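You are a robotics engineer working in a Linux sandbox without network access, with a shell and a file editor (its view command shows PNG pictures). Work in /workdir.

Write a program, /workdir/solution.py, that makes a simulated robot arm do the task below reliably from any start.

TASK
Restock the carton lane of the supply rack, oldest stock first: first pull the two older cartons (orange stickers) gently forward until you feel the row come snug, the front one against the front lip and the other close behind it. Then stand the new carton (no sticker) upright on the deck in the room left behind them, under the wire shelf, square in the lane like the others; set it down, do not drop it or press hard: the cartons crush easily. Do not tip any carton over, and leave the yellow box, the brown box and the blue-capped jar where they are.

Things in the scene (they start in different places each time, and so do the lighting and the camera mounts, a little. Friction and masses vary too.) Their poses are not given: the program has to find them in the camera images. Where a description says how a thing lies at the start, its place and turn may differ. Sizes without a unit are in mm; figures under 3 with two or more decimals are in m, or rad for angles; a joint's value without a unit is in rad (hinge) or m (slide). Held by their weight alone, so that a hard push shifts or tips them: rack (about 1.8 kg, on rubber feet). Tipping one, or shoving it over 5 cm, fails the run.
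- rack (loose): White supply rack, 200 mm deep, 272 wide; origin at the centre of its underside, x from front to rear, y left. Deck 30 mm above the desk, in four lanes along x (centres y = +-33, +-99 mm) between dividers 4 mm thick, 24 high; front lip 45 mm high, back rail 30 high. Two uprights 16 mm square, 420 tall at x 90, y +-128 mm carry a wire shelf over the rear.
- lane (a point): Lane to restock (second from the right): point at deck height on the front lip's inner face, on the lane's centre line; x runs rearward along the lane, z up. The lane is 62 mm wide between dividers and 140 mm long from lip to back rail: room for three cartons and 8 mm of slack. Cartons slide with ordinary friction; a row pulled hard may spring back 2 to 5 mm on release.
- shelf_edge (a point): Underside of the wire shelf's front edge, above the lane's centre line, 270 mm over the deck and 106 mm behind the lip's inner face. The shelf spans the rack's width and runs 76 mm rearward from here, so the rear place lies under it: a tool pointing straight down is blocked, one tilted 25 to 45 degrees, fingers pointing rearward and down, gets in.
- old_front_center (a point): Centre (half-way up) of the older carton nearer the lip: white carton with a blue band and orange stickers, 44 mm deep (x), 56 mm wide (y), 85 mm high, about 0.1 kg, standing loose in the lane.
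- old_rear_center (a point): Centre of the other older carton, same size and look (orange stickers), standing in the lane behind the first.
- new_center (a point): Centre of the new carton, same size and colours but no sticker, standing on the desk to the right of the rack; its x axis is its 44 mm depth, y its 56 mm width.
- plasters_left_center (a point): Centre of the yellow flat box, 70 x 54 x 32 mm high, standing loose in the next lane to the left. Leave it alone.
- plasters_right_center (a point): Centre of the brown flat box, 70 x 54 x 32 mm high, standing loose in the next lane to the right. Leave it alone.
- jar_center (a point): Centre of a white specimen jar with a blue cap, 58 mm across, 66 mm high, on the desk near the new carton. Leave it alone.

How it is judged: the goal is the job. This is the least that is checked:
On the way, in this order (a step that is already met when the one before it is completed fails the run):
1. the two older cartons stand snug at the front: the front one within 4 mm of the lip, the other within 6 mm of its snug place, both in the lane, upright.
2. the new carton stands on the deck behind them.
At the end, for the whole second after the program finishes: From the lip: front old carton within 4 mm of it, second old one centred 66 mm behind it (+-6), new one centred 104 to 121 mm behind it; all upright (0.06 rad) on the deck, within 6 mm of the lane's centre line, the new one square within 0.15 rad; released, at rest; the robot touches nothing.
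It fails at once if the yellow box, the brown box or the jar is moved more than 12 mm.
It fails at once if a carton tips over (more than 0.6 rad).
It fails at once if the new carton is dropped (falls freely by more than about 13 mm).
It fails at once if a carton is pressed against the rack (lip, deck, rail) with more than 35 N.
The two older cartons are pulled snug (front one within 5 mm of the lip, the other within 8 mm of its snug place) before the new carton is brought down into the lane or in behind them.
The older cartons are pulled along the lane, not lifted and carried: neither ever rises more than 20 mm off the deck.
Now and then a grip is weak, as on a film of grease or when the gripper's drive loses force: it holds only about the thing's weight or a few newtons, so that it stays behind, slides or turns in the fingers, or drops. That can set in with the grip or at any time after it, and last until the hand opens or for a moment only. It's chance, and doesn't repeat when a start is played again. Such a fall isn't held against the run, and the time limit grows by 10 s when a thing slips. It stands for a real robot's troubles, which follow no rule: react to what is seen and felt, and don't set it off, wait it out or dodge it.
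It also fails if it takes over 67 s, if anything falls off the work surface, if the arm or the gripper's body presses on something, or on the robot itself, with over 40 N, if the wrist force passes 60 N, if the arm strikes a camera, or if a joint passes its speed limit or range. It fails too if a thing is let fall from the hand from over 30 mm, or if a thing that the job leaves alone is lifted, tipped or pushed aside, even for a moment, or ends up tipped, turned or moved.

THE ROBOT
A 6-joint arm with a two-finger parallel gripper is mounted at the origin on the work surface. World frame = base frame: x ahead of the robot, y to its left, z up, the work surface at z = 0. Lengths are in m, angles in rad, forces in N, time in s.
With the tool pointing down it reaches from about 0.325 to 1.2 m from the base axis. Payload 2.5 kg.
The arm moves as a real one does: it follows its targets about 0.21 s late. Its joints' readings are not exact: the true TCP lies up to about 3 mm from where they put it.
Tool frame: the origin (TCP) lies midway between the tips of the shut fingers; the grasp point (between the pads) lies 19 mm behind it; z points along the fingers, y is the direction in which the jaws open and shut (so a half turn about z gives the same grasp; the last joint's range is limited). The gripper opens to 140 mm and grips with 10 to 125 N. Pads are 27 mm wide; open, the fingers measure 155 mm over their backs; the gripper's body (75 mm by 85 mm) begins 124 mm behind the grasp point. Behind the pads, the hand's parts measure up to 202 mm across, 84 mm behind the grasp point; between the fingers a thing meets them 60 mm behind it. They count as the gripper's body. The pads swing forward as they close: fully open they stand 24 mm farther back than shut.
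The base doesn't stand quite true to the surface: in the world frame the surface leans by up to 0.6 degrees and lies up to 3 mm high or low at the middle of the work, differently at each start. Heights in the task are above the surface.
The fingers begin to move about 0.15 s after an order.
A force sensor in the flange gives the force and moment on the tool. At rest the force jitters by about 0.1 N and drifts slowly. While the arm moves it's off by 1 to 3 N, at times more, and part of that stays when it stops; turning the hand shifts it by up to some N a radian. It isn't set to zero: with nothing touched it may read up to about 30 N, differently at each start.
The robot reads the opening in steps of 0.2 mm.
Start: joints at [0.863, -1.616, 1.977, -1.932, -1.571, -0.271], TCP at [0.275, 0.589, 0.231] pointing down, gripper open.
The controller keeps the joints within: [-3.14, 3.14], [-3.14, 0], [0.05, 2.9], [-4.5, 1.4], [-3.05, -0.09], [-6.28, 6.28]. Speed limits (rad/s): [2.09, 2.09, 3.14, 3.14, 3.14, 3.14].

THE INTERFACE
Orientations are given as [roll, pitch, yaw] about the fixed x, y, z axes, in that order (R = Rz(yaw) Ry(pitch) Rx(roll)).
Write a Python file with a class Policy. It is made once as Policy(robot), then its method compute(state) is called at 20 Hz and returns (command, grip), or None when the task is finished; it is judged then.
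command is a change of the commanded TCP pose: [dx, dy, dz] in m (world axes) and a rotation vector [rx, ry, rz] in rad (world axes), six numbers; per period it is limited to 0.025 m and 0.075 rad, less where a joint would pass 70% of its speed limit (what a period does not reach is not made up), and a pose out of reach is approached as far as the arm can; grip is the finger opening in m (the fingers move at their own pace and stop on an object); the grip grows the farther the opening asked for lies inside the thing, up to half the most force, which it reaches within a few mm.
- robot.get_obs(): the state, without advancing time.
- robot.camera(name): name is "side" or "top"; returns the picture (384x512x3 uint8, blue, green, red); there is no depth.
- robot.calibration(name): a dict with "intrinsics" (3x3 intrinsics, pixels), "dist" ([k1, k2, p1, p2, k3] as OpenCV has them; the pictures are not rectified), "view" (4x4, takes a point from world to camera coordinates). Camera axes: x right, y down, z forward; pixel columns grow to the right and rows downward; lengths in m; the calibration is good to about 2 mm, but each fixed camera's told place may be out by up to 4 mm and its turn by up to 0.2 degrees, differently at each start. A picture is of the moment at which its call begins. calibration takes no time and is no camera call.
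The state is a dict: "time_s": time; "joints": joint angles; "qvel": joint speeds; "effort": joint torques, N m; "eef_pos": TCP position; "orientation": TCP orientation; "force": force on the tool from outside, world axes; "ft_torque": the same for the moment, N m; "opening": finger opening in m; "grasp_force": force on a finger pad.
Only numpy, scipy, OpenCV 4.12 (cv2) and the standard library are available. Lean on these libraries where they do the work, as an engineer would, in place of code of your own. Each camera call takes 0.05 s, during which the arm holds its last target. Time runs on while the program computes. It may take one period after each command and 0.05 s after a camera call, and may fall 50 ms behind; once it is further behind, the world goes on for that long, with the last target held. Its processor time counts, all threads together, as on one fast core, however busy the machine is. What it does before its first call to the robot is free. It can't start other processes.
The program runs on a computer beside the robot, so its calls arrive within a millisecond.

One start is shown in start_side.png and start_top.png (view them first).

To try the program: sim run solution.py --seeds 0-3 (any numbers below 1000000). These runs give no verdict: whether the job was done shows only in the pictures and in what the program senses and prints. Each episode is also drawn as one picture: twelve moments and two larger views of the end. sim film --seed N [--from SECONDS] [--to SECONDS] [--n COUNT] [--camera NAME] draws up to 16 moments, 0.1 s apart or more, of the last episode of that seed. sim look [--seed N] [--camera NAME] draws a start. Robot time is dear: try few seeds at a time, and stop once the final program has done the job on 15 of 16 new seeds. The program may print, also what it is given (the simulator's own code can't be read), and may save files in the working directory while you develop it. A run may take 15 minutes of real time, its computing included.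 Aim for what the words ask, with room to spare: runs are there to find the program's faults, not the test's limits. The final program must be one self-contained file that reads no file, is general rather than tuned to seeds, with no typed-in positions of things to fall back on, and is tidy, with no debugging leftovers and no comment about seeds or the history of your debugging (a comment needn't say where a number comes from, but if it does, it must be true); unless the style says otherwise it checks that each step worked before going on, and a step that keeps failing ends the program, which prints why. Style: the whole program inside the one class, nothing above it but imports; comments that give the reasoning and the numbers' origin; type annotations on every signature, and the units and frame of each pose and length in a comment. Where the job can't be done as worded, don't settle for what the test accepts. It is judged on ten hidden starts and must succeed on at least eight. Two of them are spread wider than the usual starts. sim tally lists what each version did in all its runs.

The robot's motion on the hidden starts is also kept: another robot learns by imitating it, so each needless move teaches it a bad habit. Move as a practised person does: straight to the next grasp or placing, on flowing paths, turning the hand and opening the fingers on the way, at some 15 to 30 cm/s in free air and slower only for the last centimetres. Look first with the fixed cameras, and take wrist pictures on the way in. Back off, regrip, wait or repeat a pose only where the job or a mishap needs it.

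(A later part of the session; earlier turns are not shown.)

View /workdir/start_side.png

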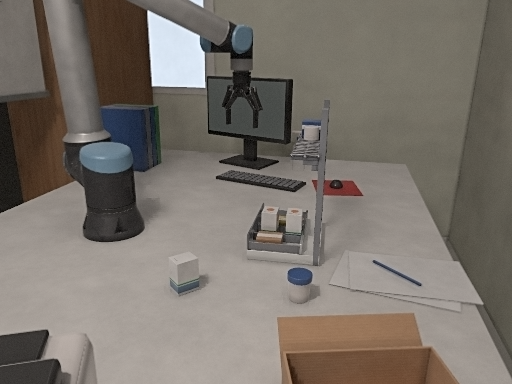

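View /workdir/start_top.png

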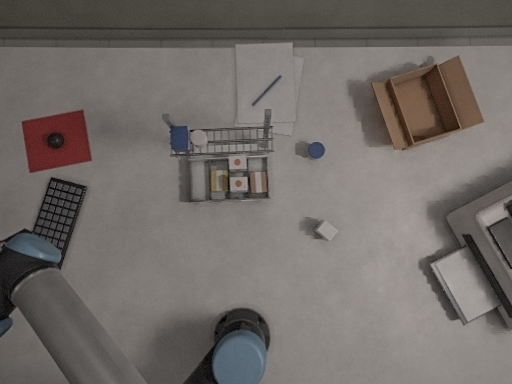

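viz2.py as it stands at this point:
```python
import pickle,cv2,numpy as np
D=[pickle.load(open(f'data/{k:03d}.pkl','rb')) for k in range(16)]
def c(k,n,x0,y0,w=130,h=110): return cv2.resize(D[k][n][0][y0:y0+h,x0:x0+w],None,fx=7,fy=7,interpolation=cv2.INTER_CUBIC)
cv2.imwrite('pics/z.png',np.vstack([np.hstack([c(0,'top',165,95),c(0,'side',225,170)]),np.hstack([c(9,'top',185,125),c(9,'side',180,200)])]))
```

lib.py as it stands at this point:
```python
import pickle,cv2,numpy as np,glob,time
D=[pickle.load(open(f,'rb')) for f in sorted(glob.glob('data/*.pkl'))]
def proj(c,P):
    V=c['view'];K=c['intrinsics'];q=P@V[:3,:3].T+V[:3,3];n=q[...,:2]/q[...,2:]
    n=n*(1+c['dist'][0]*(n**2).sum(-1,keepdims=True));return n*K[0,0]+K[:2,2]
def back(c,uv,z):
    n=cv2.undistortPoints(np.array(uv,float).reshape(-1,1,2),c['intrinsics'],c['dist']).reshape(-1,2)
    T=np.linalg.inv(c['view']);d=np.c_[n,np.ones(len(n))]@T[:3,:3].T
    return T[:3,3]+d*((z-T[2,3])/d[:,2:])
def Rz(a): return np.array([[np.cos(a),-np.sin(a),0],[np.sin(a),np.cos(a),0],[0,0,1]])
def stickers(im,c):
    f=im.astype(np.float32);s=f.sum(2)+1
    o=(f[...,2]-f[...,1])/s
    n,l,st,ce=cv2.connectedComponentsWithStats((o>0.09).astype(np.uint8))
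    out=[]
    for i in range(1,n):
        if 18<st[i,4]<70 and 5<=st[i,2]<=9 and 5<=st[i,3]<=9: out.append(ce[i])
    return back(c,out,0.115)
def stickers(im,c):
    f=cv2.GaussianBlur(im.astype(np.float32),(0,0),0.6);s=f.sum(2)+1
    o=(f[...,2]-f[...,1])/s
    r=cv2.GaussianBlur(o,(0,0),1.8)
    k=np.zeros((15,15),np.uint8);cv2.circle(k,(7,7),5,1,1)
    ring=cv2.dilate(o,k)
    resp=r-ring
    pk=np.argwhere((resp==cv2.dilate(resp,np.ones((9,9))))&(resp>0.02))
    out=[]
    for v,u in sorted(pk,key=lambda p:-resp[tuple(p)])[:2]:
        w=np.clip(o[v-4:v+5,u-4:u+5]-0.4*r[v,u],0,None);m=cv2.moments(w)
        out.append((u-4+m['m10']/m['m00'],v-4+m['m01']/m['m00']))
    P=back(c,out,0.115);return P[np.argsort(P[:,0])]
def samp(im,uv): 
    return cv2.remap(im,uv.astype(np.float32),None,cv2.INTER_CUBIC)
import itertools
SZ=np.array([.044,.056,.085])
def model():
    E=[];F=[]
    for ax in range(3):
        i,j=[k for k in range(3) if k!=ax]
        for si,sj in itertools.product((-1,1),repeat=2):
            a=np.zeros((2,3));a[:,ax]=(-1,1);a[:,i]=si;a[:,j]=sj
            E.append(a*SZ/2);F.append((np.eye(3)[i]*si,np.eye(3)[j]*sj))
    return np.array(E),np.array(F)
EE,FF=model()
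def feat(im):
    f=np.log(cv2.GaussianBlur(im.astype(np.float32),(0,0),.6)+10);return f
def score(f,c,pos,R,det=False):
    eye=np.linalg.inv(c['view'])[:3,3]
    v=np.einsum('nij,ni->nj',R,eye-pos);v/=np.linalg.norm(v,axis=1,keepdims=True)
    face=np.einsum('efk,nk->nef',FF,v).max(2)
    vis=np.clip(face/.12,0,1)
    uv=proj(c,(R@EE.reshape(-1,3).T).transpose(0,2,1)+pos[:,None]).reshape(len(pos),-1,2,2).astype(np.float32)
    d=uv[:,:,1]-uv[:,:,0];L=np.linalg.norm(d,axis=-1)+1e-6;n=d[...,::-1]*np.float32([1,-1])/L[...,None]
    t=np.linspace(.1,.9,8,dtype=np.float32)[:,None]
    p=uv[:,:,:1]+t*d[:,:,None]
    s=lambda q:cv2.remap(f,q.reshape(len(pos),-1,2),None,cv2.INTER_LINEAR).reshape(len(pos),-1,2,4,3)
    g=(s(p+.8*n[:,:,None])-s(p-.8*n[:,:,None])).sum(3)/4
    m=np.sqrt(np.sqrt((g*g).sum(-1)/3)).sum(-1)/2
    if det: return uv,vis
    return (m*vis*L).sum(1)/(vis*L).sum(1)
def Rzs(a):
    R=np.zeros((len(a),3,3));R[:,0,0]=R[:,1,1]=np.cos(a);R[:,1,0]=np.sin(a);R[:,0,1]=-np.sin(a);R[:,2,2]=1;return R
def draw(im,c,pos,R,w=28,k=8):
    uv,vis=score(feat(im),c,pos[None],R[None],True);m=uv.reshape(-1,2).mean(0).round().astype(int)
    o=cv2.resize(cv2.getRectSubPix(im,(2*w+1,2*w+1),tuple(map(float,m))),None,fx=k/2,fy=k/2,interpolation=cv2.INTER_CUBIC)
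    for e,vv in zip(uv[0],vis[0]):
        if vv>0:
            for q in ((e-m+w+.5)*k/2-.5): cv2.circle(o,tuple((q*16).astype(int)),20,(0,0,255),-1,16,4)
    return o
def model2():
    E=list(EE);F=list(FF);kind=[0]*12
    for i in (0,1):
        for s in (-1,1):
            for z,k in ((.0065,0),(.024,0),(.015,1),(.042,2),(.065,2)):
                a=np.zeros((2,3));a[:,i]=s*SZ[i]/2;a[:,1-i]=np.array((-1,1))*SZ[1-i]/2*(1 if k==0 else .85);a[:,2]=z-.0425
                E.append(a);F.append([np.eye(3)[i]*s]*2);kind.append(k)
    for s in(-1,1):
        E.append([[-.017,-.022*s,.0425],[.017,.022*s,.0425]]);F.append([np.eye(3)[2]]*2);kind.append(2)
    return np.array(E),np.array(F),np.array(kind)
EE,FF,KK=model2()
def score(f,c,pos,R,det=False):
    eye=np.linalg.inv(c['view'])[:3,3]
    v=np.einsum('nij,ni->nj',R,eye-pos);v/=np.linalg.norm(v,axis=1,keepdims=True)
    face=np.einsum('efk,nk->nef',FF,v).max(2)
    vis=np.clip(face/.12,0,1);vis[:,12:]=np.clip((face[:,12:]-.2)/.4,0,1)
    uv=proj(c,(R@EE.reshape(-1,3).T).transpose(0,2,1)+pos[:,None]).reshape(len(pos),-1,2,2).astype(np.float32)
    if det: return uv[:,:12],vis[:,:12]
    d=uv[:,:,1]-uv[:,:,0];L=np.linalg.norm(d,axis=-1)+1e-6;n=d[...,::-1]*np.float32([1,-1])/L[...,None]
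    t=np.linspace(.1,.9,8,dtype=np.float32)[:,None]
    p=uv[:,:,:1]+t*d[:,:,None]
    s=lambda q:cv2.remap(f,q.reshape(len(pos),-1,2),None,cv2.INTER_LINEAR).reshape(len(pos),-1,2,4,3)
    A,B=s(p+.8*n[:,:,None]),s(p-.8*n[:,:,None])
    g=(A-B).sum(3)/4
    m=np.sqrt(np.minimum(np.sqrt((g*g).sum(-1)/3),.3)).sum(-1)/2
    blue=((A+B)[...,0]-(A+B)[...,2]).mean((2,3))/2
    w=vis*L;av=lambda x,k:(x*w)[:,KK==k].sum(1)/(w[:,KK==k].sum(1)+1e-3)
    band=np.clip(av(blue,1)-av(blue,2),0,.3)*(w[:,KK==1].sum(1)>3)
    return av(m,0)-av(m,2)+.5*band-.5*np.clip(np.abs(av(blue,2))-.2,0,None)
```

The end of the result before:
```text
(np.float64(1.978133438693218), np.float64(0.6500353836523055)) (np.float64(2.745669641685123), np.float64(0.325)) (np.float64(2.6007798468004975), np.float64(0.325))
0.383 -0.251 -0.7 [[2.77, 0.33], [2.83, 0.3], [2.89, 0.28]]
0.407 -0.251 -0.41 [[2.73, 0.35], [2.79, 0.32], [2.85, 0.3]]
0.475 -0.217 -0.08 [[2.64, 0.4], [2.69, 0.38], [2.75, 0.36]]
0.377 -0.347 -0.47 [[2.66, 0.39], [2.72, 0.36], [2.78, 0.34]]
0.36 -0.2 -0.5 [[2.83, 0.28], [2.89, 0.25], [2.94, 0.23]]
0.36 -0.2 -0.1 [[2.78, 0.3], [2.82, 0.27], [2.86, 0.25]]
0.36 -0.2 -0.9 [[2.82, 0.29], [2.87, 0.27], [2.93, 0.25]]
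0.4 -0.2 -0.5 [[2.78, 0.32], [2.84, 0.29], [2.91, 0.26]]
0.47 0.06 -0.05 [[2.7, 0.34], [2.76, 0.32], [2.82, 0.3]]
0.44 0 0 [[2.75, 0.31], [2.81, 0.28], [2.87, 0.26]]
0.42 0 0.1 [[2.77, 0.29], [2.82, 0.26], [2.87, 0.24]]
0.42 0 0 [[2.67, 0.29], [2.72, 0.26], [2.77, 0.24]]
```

```bash
cd /workdir; cat > t5.py <<'E'
from lib import *
poses=pickle.load(open('poses0.pk','rb'))
out=[];prof=[]
def edges(f,uv):
    uv=uv.astype(np.float32)
    d=uv[:,:,1]-uv[:,:,0];L=np.linalg.norm(d,axis=-1)+1e-6;n=d[...,::-1]*np.float32([1,-1])/L[...,None]
    t=np.linspace(.1,.9,8,dtype=np.float32)[:,None]
    p=uv[:,:,:1]+t*d[:,:,None]
    s=lambda q:cv2.remap(f,q.reshape(len(uv),-1,2),None,cv2.INTER_LINEAR).reshape(len(uv),-1,2,4,3)
    A,B=s(p+.8*n[:,:,None]),s(p-.8*n[:,:,None])
    g=(A-B).sum(3)/4
    return np.sqrt(np.sqrt((g*g).sum(-1)/3)).sum(-1)/2
for d,(t,a) in zip(D,poses):
    S=stickers(*d['top']);m=S.mean(0)*[1,1,0];a0=np.arctan2(*(S[1]-S[0])[1::-1])
    ft,fs=feat(d['top'][0]),feat(d['side'][0]);ct,cs=d['top'][1],d['side'][1];g=ft.mean(2)
    X,Y=np.meshgrid(np.arange(-.12,.2,.0015),np.arange(-.11,.175,.0015),indexing='ij')
    P=np.stack([X,Y,X*0+.054],-1);A=a0+np.arange(-.1,.1,.01);sh=[]
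    for aa in A:
        im=samp(g,proj(ct,P@Rz(aa).T+m))
        sh.append([(np.diff(im.mean(1))**2).sum(),(np.diff(im[40:120].mean(0))**2).sum()])
    sh=np.array(sh);pk=lambda x,s:(lambda k:x[k]+(x[1]-x[0])*.5*(s[k-1]-s[k+1])/(s[k-1]-2*s[k]+s[k+1]))(np.clip(s.argmax(),1,len(s)-2))
    a1=pk(A,sh[:,0])
    im=samp(g,proj(ct,P@Rz(a1).T+m));pr=im[50:115].mean(0);ys=Y[0]
    dy=np.arange(-.008,.008,.0005);sc=np.array([sum(np.interp(y+e-.005,ys,pr)+np.interp(y+e+.005,ys,pr)-2*np.interp(y+e,ys,pr) for y in (-.099,-.033,.033,.099,.165)) for e in dy])
    eye=(np.linalg.inv(cs['view'])[:3,3]-t)@Rz(a1)
    def fit(seg):
        xs=np.arange(-.01,.05,.0005);T=m+np.c_[xs,xs*0+.033,xs*0]@Rz(a1).T
        return pk(xs,edges(fs,proj(cs,np.array(seg)@Rz(a1).T+T[:,None,None])).mean(1)+1e-9*xs)
    def up(y):
        c=[(.082,y-.008),(.098,y-.008)]+([(.098,y+.008)] if eye[0]>.098 else [(.082,y+.008)] if eye[0]<.082 else [])
        return [[(x,yy,z0),(x,yy,z1)] for x,yy in c for z0,z1 in((.04,.14),(.14,.26),(.33,.41))]
    lip=[[(-.1,-.136,.0),(-.1,-.136,.03)],[(-.1,-.136,.03),(-.1,-.136,.075)]]
    xr=fit(up(-.128)+lip*2)
    org=m+Rz(a1)@[xr-.096,0,.03]
    cx=[]
    for s in S:
        x0=((s-org)@Rz(a1))[0]
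        G=np.array(list(itertools.product(x0+np.arange(-.012,.012,.0005),np.arange(-.012,.012,.001))))
        sc2=score(fs,cs,np.c_[G[:,0],G[:,0]*0,G[:,1]+.0425]@Rz(a1).T+org,Rzs(G[:,0]*0+a1));k=sc2.argmax();cx.append((x0,*G[k]))
    cx=np.array(cx)*1e3
    print('yaw',np.round([a0,a,a1,pk(A,sh[:,1])],3),'dy %.1f'%(1e3*pk(dy,sc)),'x',np.round([1e3*fit(s) for s in(up(-.128),up(.128),lip)],1),'cart',cx[:,1].round(1),(cx[:,1]-cx[:,0]).round(1),cx[:,2].round())
    X2,Z2=np.meshgrid(np.arange(-.02,.22,.0005),np.arange(.1,-.04,-.0005))
    out.append(samp(d['side'][0],proj(cs,np.stack([X2,X2*0-.103,Z2+cx[:,2].mean()/1e3],-1)@Rz(a1).T+org)))
mm=np.mean(out,0);cv2.imwrite('pics/z.png',cv2.resize(mm,None,fx=2,fy=2).clip(0,255).astype(np.uint8))
print(np.c_[X2[0]*1e3,mm[175].mean(1),mm[230].mean(1)][::2][np.r_[10:28,152:172,192:222]].round().T)
E
sed -i 's/(.0065,0),(.024,0)/(.0085,0),(.024,0)/' lib.py; OMP_NUM_THREADS=1 python3 t5.py
```

View /workdir/pics/z.png

```text
yaw [-0.145 -0.144 -0.147 -0.149] dy -0.3 x [17.3 16.5 16.9] cart [ 45.5 101.3] [-2. -9.] [5. 1.]
yaw [-0.124 -0.114 -0.118 -0.126] dy -0.3 x [21.4 20.1 23.4] cart [39.6 99.4] [-4.5 -5. ] [-2. -2.]
yaw [0.169 0.182 0.186 0.17 ] dy -0.4 x [31.  31.8 27.7] cart [ 34.8 105.4] [4.5 4.5] [-7.  1.]
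yaw [0.048 0.048 0.054 0.059] dy -2.1 x [24.  24.5 26.9] cart [ 39.  114.6] [7. 4.] [-8. -5.]
yaw [-0.12  -0.119 -0.122 -0.124] dy 2.2 x [20.  18.1 20. ] cart [ 38.5 109.5] [-1. -3.] [2. 1.]
yaw [-0.03  -0.05  -0.052 -0.051] dy -0.5 x [31.9 31.  32.4] cart [31.8 93.6] [-0.5 -2. ] [11.  0.]
yaw [-0.082 -0.072 -0.071 -0.074] dy -1.8 x [20.3 16.3 20.2] cart [ 33.8 110.7] [-3.5 -3.5] [11.  2.]
yaw [-0.036 -0.021 -0.013 -0.017] dy -0.5 x [20.6 22.4 21.8] cart [ 45.7 109. ] [2.  2.5] [2. 1.]
yaw [0.123 0.124 0.126 0.128] dy 1.0 x [25.3 25.7 24.4] cart [44.1 96.8] [-2. -1.] [-6.  9.]
yaw [0.099 0.121 0.12  0.106] dy -0.7 x [20.  19.5 19.1] cart [41.1 96. ] [-9.  -6.5] [-2.  1.]
yaw [-0.078 -0.096 -0.1   -0.082] dy 0.2 x [25.7 24.3 25.5] cart [ 34.7 101.1] [-3.5 -1.5] [5. 5.]
yaw [-0.146 -0.134 -0.139 -0.129] dy -0.4 x [25.3 27.  28.1] cart [ 31.3 115.3] [4.5 6. ] [11.  9.]
yaw [-0.075 -0.074 -0.086 -0.082] dy 1.4 x [13.  12.5 15.5] cart [ 36.2 113.4] [-7.5 -8.5] [11.  9.]
yaw [-0.055 -0.066 -0.057 -0.063] dy -2.2 x [17.5 18.7 17. ] cart [ 28.6 115.7] [-8.5 -4.5] [ 2. -1.]
yaw [0.154 0.153 0.154 0.166] dy 0.8 x [22.2 22.5 21.9] cart [ 42.  104.8] [ 0. -1.] [-2.  9.]
yaw [-0.112 -0.133 -0.134 -0.111] dy 2.4 x [24.6 24.8 25.1] cart [ 40.6 105.1] [1.5 2. ] [-3.  7.]
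[[-10.  -9.  -8.  -7.  -6.  -5.  -4.  -3.  -2.  -1.   0.   1.   2.   3.
    4.   5.   6.   7. 132. 133. 134. 135. 136. 137. 138. 139. 140. 141.
  142. 143. 144. 145. 146. 147. 148. 149. 150. 151. 172. 173. 174. 175.
  176. 177. 178. 179. 180. 181. 182. 183. 184. 185. 186. 187. 188. 189.
  190. 191. 192. 193. 194. 195. 196. 197. 198. 199. 200. 201.]
 [161. 162. 163. 160. 150. 134. 113.  93.  79.  73.  73.  77.  79.  82.
   83.  84.  85.  86.  90.  89.  88.  86.  83.  81.  83.  90. 106. 126.
  144. 152. 151. 143. 135. 128. 124. 122. 122. 123. 143. 144. 146. 145.
  140. 128. 112.  97.  89.  87.  88.  89.  90.  90.  90.  90.  90.  89.
   87.  88.  93. 102. 118. 132. 144. 151. 153. 152. 150. 148.]
 [151. 151. 151. 150. 146. 141. 136. 132. 130. 130. 131. 131. 131. 131.
  132. 132. 132. 132. 135. 135. 135. 135. 135. 135. 136. 136. 136. 136.
  136. 136. 135. 135. 135. 135. 135. 135. 135. 135. 136. 137. 139. 141.
  137. 127. 114. 101.  92.  87.  85.  85.  86.  87.  87.  86.  85.  85.
   88.  95. 105. 116. 124. 130. 132. 132. 131. 130. 130. 130.]]
```

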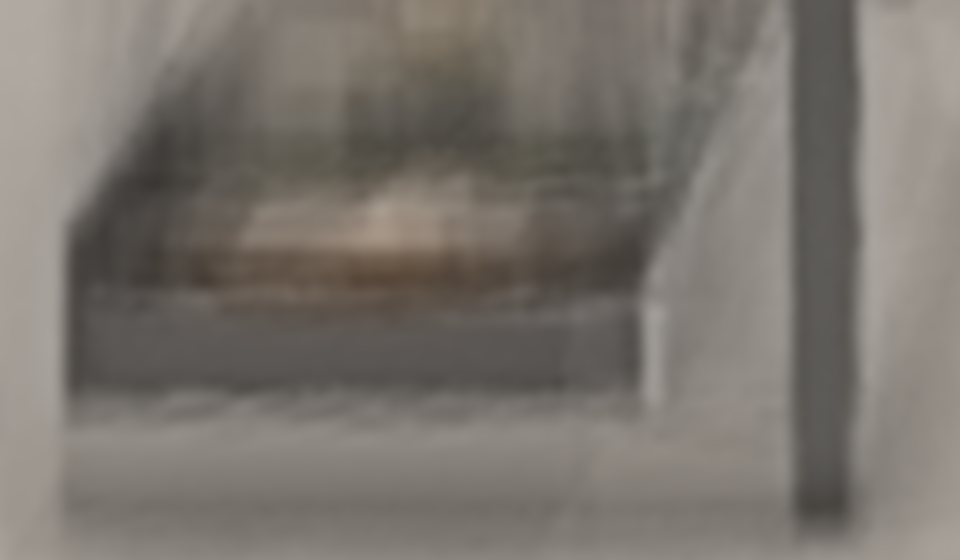

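```bash
cd /workdir; cat > exp1.py <<'E'
import numpy as np, cv2, pickle, os
from scipy.spatial.transform import Rotation as Ro
os.chdir('/workdir')
exec(open('lib.py').read())
def tool(y,t): return (Ro.from_euler('z',y)*Ro.from_euler('y',-t)*Ro.from_euler('x',np.pi))
class Policy:
    def __init__(s, robot):
        s.r=robot;s.g=s.run();s.grip=.14;s.log=[];s.pics=[];s.tag=''
        s.poses=pickle.load(open('poses0.pk','rb'))
    def compute(s, st):
        s.st=st
        try: next(s.g)
        except StopIteration:
            pickle.dump((s.log,s.pics),open(f'exp1_{s.k}.pk','wb'));return None
        R=tool(*s.c[3:]);p=s.c[:3]+.019*R.as_matrix()[:,2]
        c=np.r_[p-s.p,(R*s.R.inv()).as_rotvec()];s.p,s.R=p,R
        s.log.append((s.tag,st,p,s.grip))
        return c,s.grip
    def go(s,g,T):
        a=s.c.copy();n=int(T*20)
        for i in range(1,n+1):
            u=i/n;s.c=a+(g-a)*(u*u*(3-2*u));yield
    def pic(s):
        for n in('top','side'):
            st=s.r.get_obs();s.pics.append((s.tag,n,st,s.r.camera(n),s.r.calibration(n)))
    def run(s):
        s.p=s.st['eef_pos'];s.R=Ro.from_euler('xyz',s.st['orientation']);s.c=np.r_[s.p+[0,0,.019],s.st['orientation'][2],0]
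        c=s.r.calibration('top');s.k=int(np.argmin([np.abs(d['top'][1]['view']-c['view']).sum() for d in D]))
        t,a=s.poses[s.k];S=stickers(s.r.camera('top'),c);T=np.radians(30)
        ex=Rz(a)[:,0];ax=tool(a,T).as_matrix()[:,2]
        g=np.r_[S[1]+.012*ex-[0,0,.015],a,T];s.grip=.084
        yield from s.go(g-np.r_[ax*.11,0,0],2.5)
        for d in(.07,.04,.02,0):
            s.tag='app';yield from s.go(g-np.r_[ax*d,0,0],.4);s.pic()
        for i in range(6): yield
        s.pic();s.tag='close';s.grip=.054
        for i in range(25): yield
        s.pic();s.tag='pull';f0=s.st['force']
        for i in range(150):
            s.c[:3]-=ex*(.0015 if i<20 else .0005);yield
            if (s.st['force']-f0)@ex>6:break
        s.tag='hold'
        for i in range(10): yield
        s.pic();s.tag='open';s.grip=.076
        for i in range(15): yield
        s.tag='out';yield from s.go(s.c-np.r_[ax*.11,0,0],1);s.pic()
        T=np.radians(35);a=-.71;g=np.r_[np.r_[.3833,-.2513,.07]+.012*Rz(a)[:,0],a,T];ax=tool(a,T).as_matrix()[:,2];s.grip=.084
        yield from s.go(g-np.r_[ax*.09,0,0],3);s.pic();s.tag='down'
        yield from s.go(g,1.5)
        for i in range(6): yield
        s.pic();s.tag='close2';s.grip=.053
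        for i in range(20): yield
        s.tag='lift';yield from s.go(s.c+[0,0,.08,0,0],1);s.pic()
        for i in range(6): yield
        s.pic()
E
sim run exp1.py --seeds 6-6 --film; cat > show.py <<'E'
import pickle,sys,numpy as np,cv2
from lib import *
log,pics=pickle.load(open('exp1_6.pk','rb'))
np.set_printoptions(suppress=True,linewidth=200,precision=2)
f0=log[0][1]['force']
for i,(t,st,p,g) in enumerate(log):
    if i%4==0 or t in('close','hold','close2') or (t=='pull' and i%2==0): print(t,'%.2f'%st['time_s'],p*1e3,(st['eef_pos']-p)*1e3,st['force']-f0,'%.1f %.1f %.2f'%(st['opening']*1e3,st['grasp_force'],st['joints'][2]))
o={'top':[],'side':[]}
for t,n,st,im,c in pics:
    uv=proj(c,st['eef_pos']);o[n].append(cv2.resize(cv2.getRectSubPix(im,(61,61),tuple(uv)),None,fx=5,fy=5,interpolation=2))
o=[v[:12] for v in o.values()]
cv2.imwrite('pics/z.png',np.vstack([np.hstack(v[i:i+6]) for i in(0,6) for v in o]))
E
python3 show.py
```

View /workdir/pics/z.png

```text
seed 6: ran (20.1 s)
  peaks (forces smoothed over 0.04 s; joint_speed as a share of its limit): {'wrist_N': 9.45, 'joint_speed': 0.4}
seed 6 drawn, picture: /workdir/pics/film_17_6.png
1 run
Traceback (most recent call last):
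  File "/workdir/show.py", line 3, in <module>
    log,pics=pickle.load(open('exp1_6.pk','rb'))
                         ~~~~^^^^^^^^^^^^^^^^^^
FileNotFoundError: [Errno 2] No such file or directory: 'exp1_6.pk'
```

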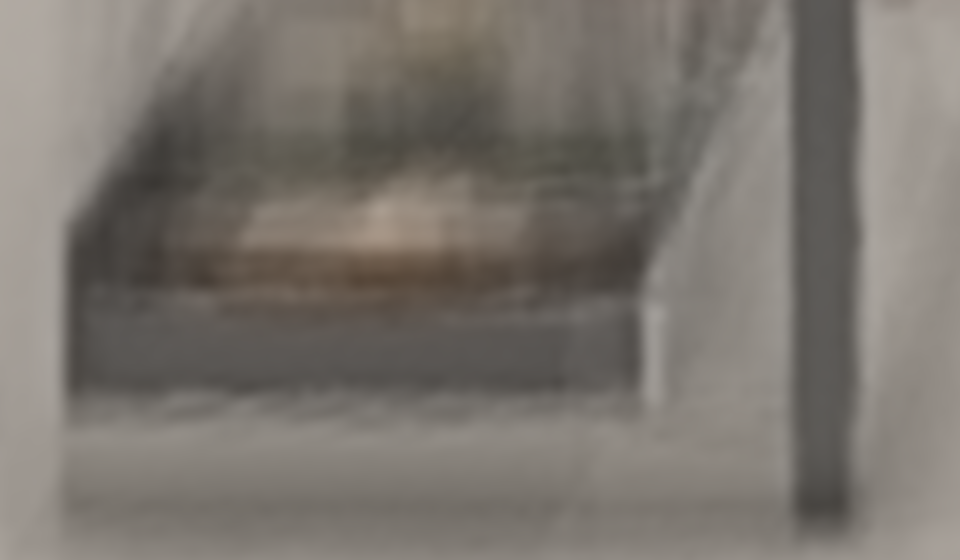

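```bash
cd /workdir; ls . pics
```

View /workdir/pics/film_17_6.png

```text
.:
data
exp1.py
exp1_7.pk
lib.py
pics
poses0.pk
probe.py
show.py
start_side.png
start_top.png
t1.py
t2.py
t3.py
t4.py
t5.py
viz.py
viz2.py

pics:
all_side.png
all_top.png
film_17_6.png
look_1.png
look_2.png
z.png
```

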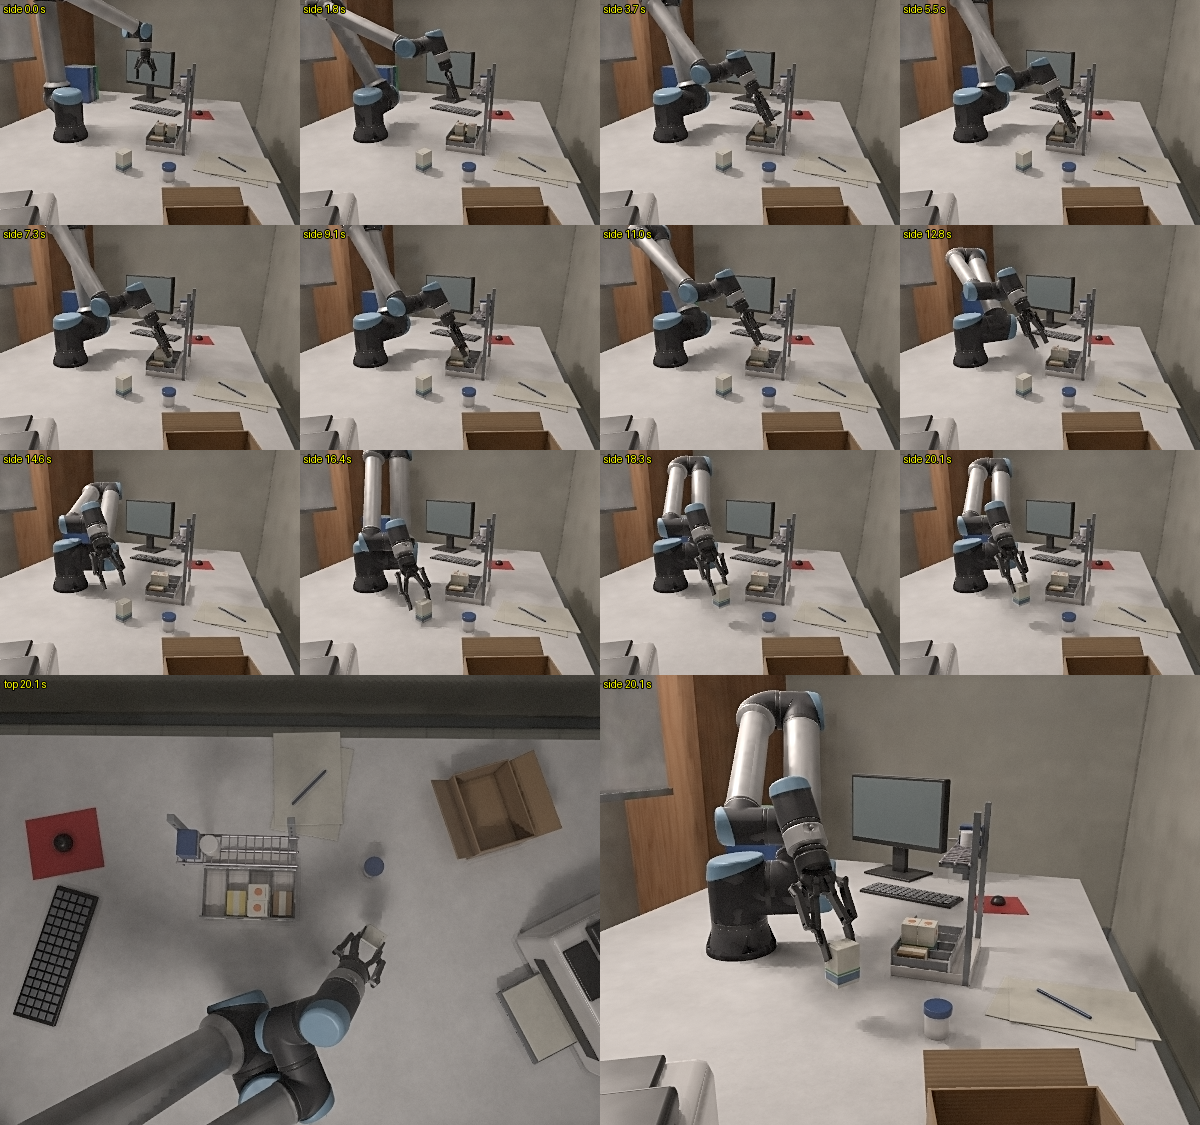

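```bash
cd /workdir; sed -i 's/exp1_6/exp1_7/' show.py; python3 show.py
```

View /workdir/pics/z.png

```text
 0.00 [275.29 588.35 231.15] [-0.3   0.63  0.07] [0. 0. 0.] 140.0 0.0 1.98
 0.25 [282.02 574.13 229.68] [-6.5  13.83  1.45] [-0.32  0.73 -0.21] 130.1 0.0 1.98
 0.45 [296.52 543.58 226.53] [-15.67  33.26   3.42] [-0.54  0.48  0.53] 84.5 0.0 2.00
 0.65 [317.31 499.9  222.07] [-23.67  50.66   5.37] [ 0.02  0.95 -0.02] 84.1 0.0 2.05
 0.85 [342.93 446.27 216.66] [-29.84  64.26   6.91] [0.19 0.87 1.04] 84.1 0.0 2.12
 1.05 [371.85 385.87 210.65] [-34.13  73.88   7.95] [1.16 0.21 0.49] 84.1 0.0 2.21
 1.25 [402.47 321.88 204.39] [-36.53  79.54   8.44] [ 3.31 -1.33  1.61] 84.1 0.0 2.29
 1.45 [433.16 257.57 198.19] [-37.05  81.22   8.34] [ 3.58 -0.25  1.41] 84.1 0.0 2.37
 1.65 [462.27 196.27 192.38] [-35.62  78.83   7.73] [ 1.19 -1.97  1.98] 84.1 0.0 2.44
 1.85 [488.15 141.39 187.25] [-32.22  72.11   6.73] [ 2.39 -2.61  2.91] 84.1 0.0 2.49
 2.05 [509.23  96.41 183.1 ] [-26.91  60.84   5.43] [ 2.   -2.41  1.57] 84.1 0.0 2.54
 2.25 [523.95  64.8  180.21] [-19.73  44.95   3.99] [ 2.5  -4.32  2.17] 84.1 0.0 2.56
 2.45 [530.79  50.04 178.87] [-10.79  24.6    2.09] [ 2.56 -4.11  2.73] 84.1 0.0 2.58
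app 2.65 [537.42  49.26 167.85] [-8.89  6.19 11.3 ] [ 2.91 -4.75  3.65] 84.1 0.0 2.59
app 2.85 [550.23  48.99 145.66] [-14.2    1.2   24.73] [ 2.39 -4.37  3.57] 84.1 0.0 2.60
app 3.15 [555.84  48.87 135.95] [-6.64  0.15 11.28] [ 2.87 -3.9   3.3 ] 84.1 0.0 2.61
app 3.35 [565.44  48.67 119.3 ] [-10.66   0.18  18.95] [ 2.81 -4.01  3.84] 84.1 0.0 2.61
app 3.65 [569.25  48.59 112.71] [-4.61  0.07  7.81] [ 2.72 -4.8   2.44] 84.1 0.0 2.62
app 3.85 [575.65  48.46 101.61] [-7.16  0.13 12.66] [ 2.37 -4.16  2.46] 84.1 0.0 2.62
app 4.15 [579.25  48.38  95.39] [-4.13  0.08  7.01] [ 3.26 -4.6   2.78] 84.1 0.0 2.62
app 4.35 [585.65  48.25  84.29] [-7.09  0.13 12.54] [ 2.7  -3.71  3.52] 84.1 0.0 2.62
app 4.65 [586.08  48.24  83.55] [-1.    0.01  1.59] [ 2.72 -4.52  3.07] 84.1 0.0 2.62
close 4.85 [586.08  48.24  83.55] [-0.17  0.01  0.23] [ 2.52 -4.41  3.1 ] 84.1 0.0 2.62
close 5.00 [586.08  48.24  83.55] [-0.04  0.01  0.05] [ 2.55 -4.43  2.96] 84.1 0.0 2.62
close 5.05 [586.08  48.24  83.55] [-0.02  0.01  0.03] [ 2.28 -4.3   3.05] 84.1 0.0 2.62
close 5.10 [586.08  48.24  83.55] [-0.02  0.    0.02] [ 2.47 -4.29  3.07] 84.1 0.0 2.62
close 5.15 [586.08  48.24  83.55] [-0.01  0.    0.01] [ 2.57 -4.2   2.49] 74.2 0.0 2.62
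close 5.20 [586.08  48.24  83.55] [-0.01 -0.    0.01] [ 2.5  -4.49  2.97] 61.7 0.0 2.62
close 5.25 [586.08  48.24  83.55] [ 0.18 -0.06  0.22] [ 1.68 -4.58  6.41] 55.2 32.7 2.62
close 5.30 [586.08  48.24  83.55] [ 0.2  -0.05  0.24] [ 1.35 -4.49  6.44] 55.2 34.1 2.62
close 5.35 [586.08  48.24  83.55] [ 0.2  -0.05  0.24] [ 1.29 -4.72  6.23] 55.2 34.1 2.62
close 5.40 [586.08  48.24  83.55] [ 0.2  -0.04  0.24] [ 1.24 -4.55  6.43] 55.2 34.1 2.62
close 5.45 [586.08  48.24  83.55] [ 0.2  -0.05  0.25] [ 1.41 -4.67  6.27] 55.2 34.1 2.62
close 5.50 [586.08  48.24  83.55] [ 0.2  -0.05  0.25] [ 1.51 -4.43  6.19] 55.2 34.1 2.62
close 5.55 [586.08  48.24  83.55] [ 0.19 -0.04  0.24] [ 1.28 -4.51  6.4 ] 55.2 34.1 2.62
close 5.60 [586.08  48.24  83.55] [ 0.19 -0.04  0.24] [ 1.   -4.57  6.03] 55.2 34.1 2.62
close 5.65 [586.08  48.24  83.55] [ 0.2  -0.05  0.25] [ 1.23 -4.57  6.27] 55.2 34.1 2.62
close 5.70 [586.08  48.24  83.55] [ 0.2  -0.05  0.25] [ 1.08 -4.41  6.19] 55.2 34.1 2.62
close 5.75 [586.08  48.24  83.55] [ 0.2  -0.04  0.24] [ 1.27 -4.62  6.24] 55.2 34.1 2.62
close 5.80 [586.08  48.24  83.55] [ 0.2  -0.04  0.24] [ 1.39 -4.89  6.03] 55.2 34.1 2.62
close 5.85 [586.08  48.24  83.55] [ 0.2  -0.05  0.25] [ 1.33 -4.95  6.43] 55.2 34.1 2.62
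close 5.90 [586.08  48.24  83.55] [ 0.2  -0.05  0.24] [ 1.26 -4.57  6.11] 55.2 34.1 2.62
close 5.95 [586.08  48.24  83.55] [ 0.19 -0.04  0.24] [ 1.48 -4.38  6.07] 55.2 34.1 2.62
close 6.00 [586.08  48.24  83.55] [ 0.2  -0.05  0.25] [ 1.46 -4.64  6.34] 55.2 34.1 2.62
close 6.05 [586.08  48.24  83.55] [ 0.2  -0.05  0.24] [ 1.22 -4.66  6.51] 55.2 34.1 2.62
close 6.10 [586.08  48.24  83.55] [ 0.2  -0.04  0.24] [ 1.45 -4.55  6.2 ] 55.2 34.1 2.62
close 6.15 [586.08  48.24  83.55] [ 0.2  -0.05  0.25] [ 1.11 -4.45  6.49] 55.2 34.1 2.62
pull 6.35 [583.08  48.3   83.55] [ 3.2  -0.11  0.24] [ 1.51 -4.62  6.19] 55.2 34.1 2.62
pull 6.45 [580.08  48.36  83.55] [ 5.72 -0.2   0.28] [ 3.66 -4.87  4.45] 55.2 34.0 2.62
pull 6.55 [577.08  48.43  83.55] [ 7.   -0.22  0.3 ] [ 3.78 -4.94  4.55] 55.2 34.0 2.62
pull 6.65 [574.08  48.49  83.55] [ 7.52 -0.23  0.29] [ 3.99 -4.7   3.82] 55.2 34.0 2.63
pull 6.75 [571.09  48.55  83.55] [ 7.75 -0.23  0.32] [ 4.78 -3.98  4.47] 55.2 34.0 2.63
pull 6.85 [568.09  48.61  83.55] [ 7.85 -0.24  0.36] [ 4.68 -4.18  4.9 ] 55.2 34.0 2.64
pull 6.95 [565.09  48.68  83.55] [ 7.91 -0.25  0.39] [ 4.74 -4.24  5.51] 55.2 34.0 2.64
pull 7.05 [562.09  48.74  83.55] [ 7.96 -0.26  0.42] [ 4.13 -4.11  5.48] 55.2 34.0 2.65
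pull 7.15 [559.09  48.8   83.55] [ 7.99 -0.26  0.46] [ 5.13 -4.73  5.54] 55.2 34.0 2.65
pull 7.25 [556.09  48.86  83.55] [ 8.03 -0.27  0.5 ] [ 5.36 -4.35  5.29] 55.2 34.0 2.66
pull 7.35 [555.09  48.89  83.55] [ 6.05 -0.24  0.53] [ 4.92 -4.61  6.01] 55.2 34.1 2.66
pull 7.45 [554.09  48.91  83.55] [ 4.43 -0.21  0.56] [ 5.17 -4.42  6.05] 55.2 34.1 2.67
pull 7.55 [553.09  48.93  83.55] [ 3.62 -0.19  0.58] [ 5.69 -4.94  5.97] 55.2 34.1 2.67
pull 7.65 [552.09  48.95  83.55] [ 3.29 -0.19  0.6 ] [ 5.69 -4.52  6.31] 55.2 34.1 2.67
pull 7.75 [551.09  48.97  83.55] [ 3.19 -0.2   0.64] [ 6.05 -4.44  6.62] 55.2 34.1 2.67
pull 7.85 [550.09  48.99  83.55] [ 3.15 -0.21  0.65] [ 5.69 -4.07  6.75] 55.2 34.1 2.67
pull 7.95 [549.09  49.01  83.55] [ 3.14 -0.21  0.66] [ 5.63 -4.61  7.21] 55.2 34.1 2.68
pull 8.05 [548.09  49.03  83.55] [ 3.14 -0.21  0.68] [ 5.57 -4.57  6.88] 55.2 34.1 2.68
pull 8.15 [547.09  49.05  83.55] [ 3.15 -0.22  0.69] [ 5.18 -4.73  7.16] 55.2 34.1 2.68
pull 8.25 [546.09  49.07  83.55] [ 3.16 -0.22  0.7 ] [ 6.11 -4.51  6.37] 55.2 34.1 2.68
pull 8.35 [545.09  49.1   83.55] [ 3.17 -0.22  0.71] [ 5.67 -4.57  7.07] 55.2 34.1 2.68
pull 8.45 [544.09  49.12  83.55] [ 3.18 -0.23  0.72] [ 5.8  -4.28  7.24] 55.2 34.1 2.68
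pull 8.55 [543.09  49.14  83.55] [ 3.19 -0.23  0.73] [ 5.68 -4.59  7.28] 55.2 34.1 2.69
pull 8.65 [542.09  49.16  83.55] [ 3.2  -0.23  0.74] [ 5.93 -4.    7.48] 55.2 34.1 2.69
pull 8.75 [541.09  49.18  83.55] [ 3.21 -0.24  0.76] [ 5.79 -4.4   7.83] 55.2 34.1 2.69
hold 8.85 [540.59  49.19  83.55] [ 2.84 -0.27  0.89] [11.72 -5.31  5.3 ] 55.2 33.8 2.69
hold 8.90 [540.59  49.19  83.55] [ 2.57 -0.34  1.11] [13.29 -5.61  4.55] 55.2 33.7 2.69
hold 8.95 [540.59  49.19  83.55] [ 2.11 -0.33  1.11] [12.2  -4.24  4.28] 55.2 33.7 2.69
hold 9.00 [540.59  49.19  83.55] [ 1.73 -0.31  1.08] [12.73 -4.25  4.44] 55.2 33.7 2.69
hold 9.05 [540.59  49.19  83.55] [ 1.49 -0.3   1.09] [12.77 -4.69  4.5 ] 55.2 33.7 2.69
hold 9.10 [540.59  49.19  83.55] [ 1.32 -0.3   1.1 ] [12.93 -4.74  4.34] 55.2 33.7 2.69
hold 9.15 [540.59  49.19  83.55] [ 1.22 -0.3   1.1 ] [12.69 -4.63  4.18] 55.2 33.7 2.69
hold 9.20 [540.59  49.19  83.55] [ 1.15 -0.3   1.1 ] [12.67 -4.77  4.06] 55.2 33.7 2.69
hold 9.25 [540.59  49.19  83.55] [ 1.11 -0.3   1.1 ] [12.91 -4.68  4.08] 55.2 33.7 2.69
hold 9.30 [540.59  49.19  83.55] [ 1.09 -0.29  1.1 ] [12.58 -5.08  4.07] 55.2 33.7 2.69
open 9.55 [540.59  49.19  83.55] [ 1.05 -0.3   1.1 ] [12.69 -4.97  4.02] 55.2 33.7 2.69
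open 9.75 [540.59  49.19  83.55] [ 0.03 -0.01  0.03] [ 3.23 -4.76  2.55] 76.0 0.0 2.69
open 9.95 [540.59  49.19  83.55] [-0. -0.  0.] [ 3.55 -4.56  2.7 ] 76.0 0.0 2.69
open 10.15 [540.59  49.19  83.55] [-0. -0. -0.] [ 3.58 -4.43  2.65] 76.0 0.0 2.69
out 10.35 [534.87  49.31  93.45] [ 5.48 -0.12 -9.62] [ 3.14 -4.28  2.25] 76.0 0.0 2.69
out 10.55 [521.24  49.6  117.08] [ 14.65  -0.35 -25.59] [ 3.86 -4.04  1.98] 76.0 0.0 2.69
out 10.75 [504.96  49.94 145.28] [ 19.72  -0.6  -33.68] [ 3.06 -5.89  1.48] 76.0 0.0 2.69
out 10.95 [491.32  50.22 168.9 ] [ 18.45  -0.71 -30.76] [ 2.3  -4.68  2.64] 76.0 0.0 2.67
out 11.15 [485.6   50.34 178.81] [ 10.25  -0.52 -16.46] [ 4.03 -3.97  2.82] 76.0 0.0 2.66
out 11.45 [484.06  46.74 178.16] [ 2.49  3.38 -0.6 ] [ 3.23 -4.4   2.66] 76.0 0.0 2.64
out 11.65 [479.69  36.61 176.34] [ 4.79 10.72  1.78] [ 3.38 -4.52  2.83] 84.1 0.0 2.65
out 11.85 [472.94  20.94 173.54] [ 7.76 17.86  3.22] [ 4.2  -3.93  3.31] 84.1 0.0 2.65
out 12.05 [464.21   0.75 169.92] [10.39 23.87  4.36] [ 2.77 -4.44  3.06] 84.1 0.0 2.67
out 12.25 [453.93 -22.98 165.67] [12.52 28.63  5.25] [ 3.41 -5.38  2.89] 84.1 0.0 2.69
out 12.45 [442.52 -49.22 160.97] [14.13 32.12  5.91] [ 3.01 -4.71  3.02] 84.1 0.0 2.71
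out 12.65 [430.4  -76.98 156.  ] [15.2  34.37  6.33] [ 2.95 -5.31  3.57] 84.1 0.0 2.73
out 12.85 [ 418.01 -105.25  150.94] [15.73 35.36  6.5 ] [ 1.65 -5.56  2.84] 84.1 0.0 2.75
out 13.05 [ 405.79 -133.01  145.97] [15.71 35.09  6.42] [ 4.03 -6.26  2.  ] 84.1 0.0 2.76
out 13.25 [ 394.19 -159.26  141.28] [15.12 33.54  6.1 ] [ 2.21 -6.59  1.79] 84.1 0.0 2.78
out 13.45 [ 383.66 -182.98  137.04] [13.94 30.72  5.55] [ 2.38 -7.16  2.48] 84.1 0.0 2.79
out 13.65 [ 374.67 -203.18  133.42] [12.14 26.63  4.79] [ 2.51 -6.93  2.5 ] 84.1 0.0 2.81
out 13.85 [ 367.67 -218.84  130.62] [ 9.73 21.26  3.82] [ 3.12 -7.52  3.48] 84.1 0.0 2.82
out 14.05 [ 363.13 -228.98  128.8 ] [ 6.7  14.63  2.62] [ 2.2  -7.24  3.08] 84.1 0.0 2.82
out 14.25 [ 361.52 -232.58  128.16] [3.09 6.74 1.19] [ 2.04 -7.77  3.1 ] 84.1 0.0 2.83
down 14.55 [ 363.42 -234.21  124.58] [-1.6   2.12  3.56] [ 1.53 -7.46  3.54] 84.1 0.0 2.83
down 14.75 [ 368.38 -238.48  115.23] [-5.25  4.53 10.11] [ 1.31 -7.53  3.9 ] 84.1 0.0 2.84
down 14.95 [ 375.3  -244.42  102.21] [-8.01  6.64 15.31] [ 1.15 -7.93  3.6 ] 84.1 0.0 2.85
down 15.15 [ 383.05 -251.08   87.62] [-9.43  7.71 18.03] [ 2.09 -6.92  3.87] 84.1 0.0 2.86
down 15.35 [ 390.52 -257.5    73.55] [-9.44  7.68 18.1 ] [ 1.5  -7.58  4.14] 84.1 0.0 2.87
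down 15.55 [ 396.59 -262.73   62.1 ] [-8.07  6.56 15.47] [ 1.65 -7.52  2.79] 84.1 0.0 2.88
down 15.75 [ 400.17 -265.8    55.38] [-5.3   4.33 10.14] [ 1.85 -7.45  3.58] 84.1 0.1 2.89
down 15.95 [ 400.66 -266.23   54.44] [-1.69  1.38  3.13] [ 1.24 -7.6   3.53] 84.1 0.1 2.89
down 16.15 [ 400.66 -266.23   54.44] [-0.3   0.27  0.46] [ 1.1  -7.2   4.01] 84.1 0.1 2.89
close2 16.20 [ 400.66 -266.23   54.44] [-0.18  0.18  0.28] [ 1.47 -7.6   4.07] 84.1 0.1 2.89
close2 16.35 [ 400.66 -266.23   54.44] [-0.03  0.06  0.06] [ 1.21 -7.3   4.11] 84.1 0.1 2.89
close2 16.40 [ 400.66 -266.23   54.44] [-0.01  0.05  0.03] [ 1.62 -7.47  4.39] 84.1 0.1 2.89
close2 16.45 [ 400.66 -266.23   54.44] [0.   0.04 0.02] [ 1.54 -7.57  4.38] 84.1 0.1 2.89
close2 16.50 [ 400.66 -266.23   54.44] [0.02 0.03 0.02] [ 2.17 -7.39  4.  ] 74.2 0.1 2.89
close2 16.55 [ 400.66 -266.23   54.44] [0.02 0.02 0.02] [ 2.45 -7.36  4.16] 61.7 0.1 2.89
close2 16.60 [ 400.66 -266.23   54.44] [ 0.2  -0.41  0.52] [ 1.21 -6.89  8.63] 55.4 60.4 2.89
close2 16.65 [ 400.66 -266.23   54.44] [ 0.22 -0.42  0.53] [ 1.23 -7.37  9.07] 55.4 60.3 2.89
close2 16.70 [ 400.66 -266.23   54.44] [ 0.23 -0.43  0.53] [ 1.12 -7.26  8.88] 55.4 60.3 2.89
close2 16.75 [ 400.66 -266.23   54.44] [ 0.23 -0.43  0.53] [ 1.1  -7.29  9.18] 55.4 60.3 2.89
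close2 16.80 [ 400.66 -266.23   54.44] [ 0.23 -0.43  0.53] [ 0.89 -7.07  9.21] 55.4 60.3 2.89
close2 16.85 [ 400.66 -266.23   54.44] [ 0.23 -0.43  0.53] [ 1.21 -7.1   9.34] 55.4 60.3 2.89
close2 16.90 [ 400.66 -266.23   54.44] [ 0.23 -0.43  0.53] [ 1.01 -7.39  9.24] 55.4 60.3 2.89
close2 16.95 [ 400.66 -266.23   54.44] [ 0.23 -0.42  0.53] [ 0.91 -6.92  9.26] 55.4 60.3 2.89
close2 17.00 [ 400.66 -266.23   54.44] [ 0.23 -0.43  0.53] [ 1.11 -7.11  9.22] 55.4 60.3 2.89
close2 17.05 [ 400.66 -266.23   54.44] [ 0.23 -0.43  0.53] [ 0.97 -6.94  9.38] 55.4 60.3 2.89
close2 17.10 [ 400.66 -266.23   54.44] [ 0.23 -0.43  0.53] [ 1.05 -7.12  8.97] 55.4 60.3 2.89
close2 17.15 [ 400.66 -266.23   54.44] [ 0.23 -0.43  0.53] [ 0.96 -7.    9.05] 55.4 60.3 2.89
close2 17.20 [ 400.66 -266.23   54.44] [ 0.23 -0.43  0.53] [ 1.02 -7.26  9.08] 55.4 60.3 2.89
close2 17.25 [ 400.66 -266.23   54.44] [ 0.23 -0.43  0.53] [ 1.2  -7.04  9.25] 55.4 60.3 2.89
lift 17.45 [ 400.66 -266.23   62.76] [ 0.17 -0.31 -7.64] [ 2.33 -7.97  4.13] 55.4 60.8 2.89
lift 17.65 [ 400.66 -266.23   82.6 ] [ -0.09   0.11 -21.73] [ 1.25 -7.54  0.9 ] 55.4 61.0 2.88
lift 17.85 [ 400.66 -266.23  106.28] [  0.06  -0.2  -28.75] [ 1.76 -7.28  1.57] 55.4 61.0 2.86
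lift 18.05 [ 400.66 -266.23  126.12] [  0.17  -0.43 -26.41] [ 2.22 -7.35  1.77] 55.4 61.0 2.83
lift 18.25 [ 400.66 -266.23  134.44] [  0.16  -0.37 -14.27] [ 1.55 -8.5   1.72] 55.4 61.0 2.80
lift 18.55 [ 400.66 -266.23  134.44] [ 0.01 -0.03 -1.29] [ 2.3  -7.84  1.95] 55.4 61.0 2.78
```

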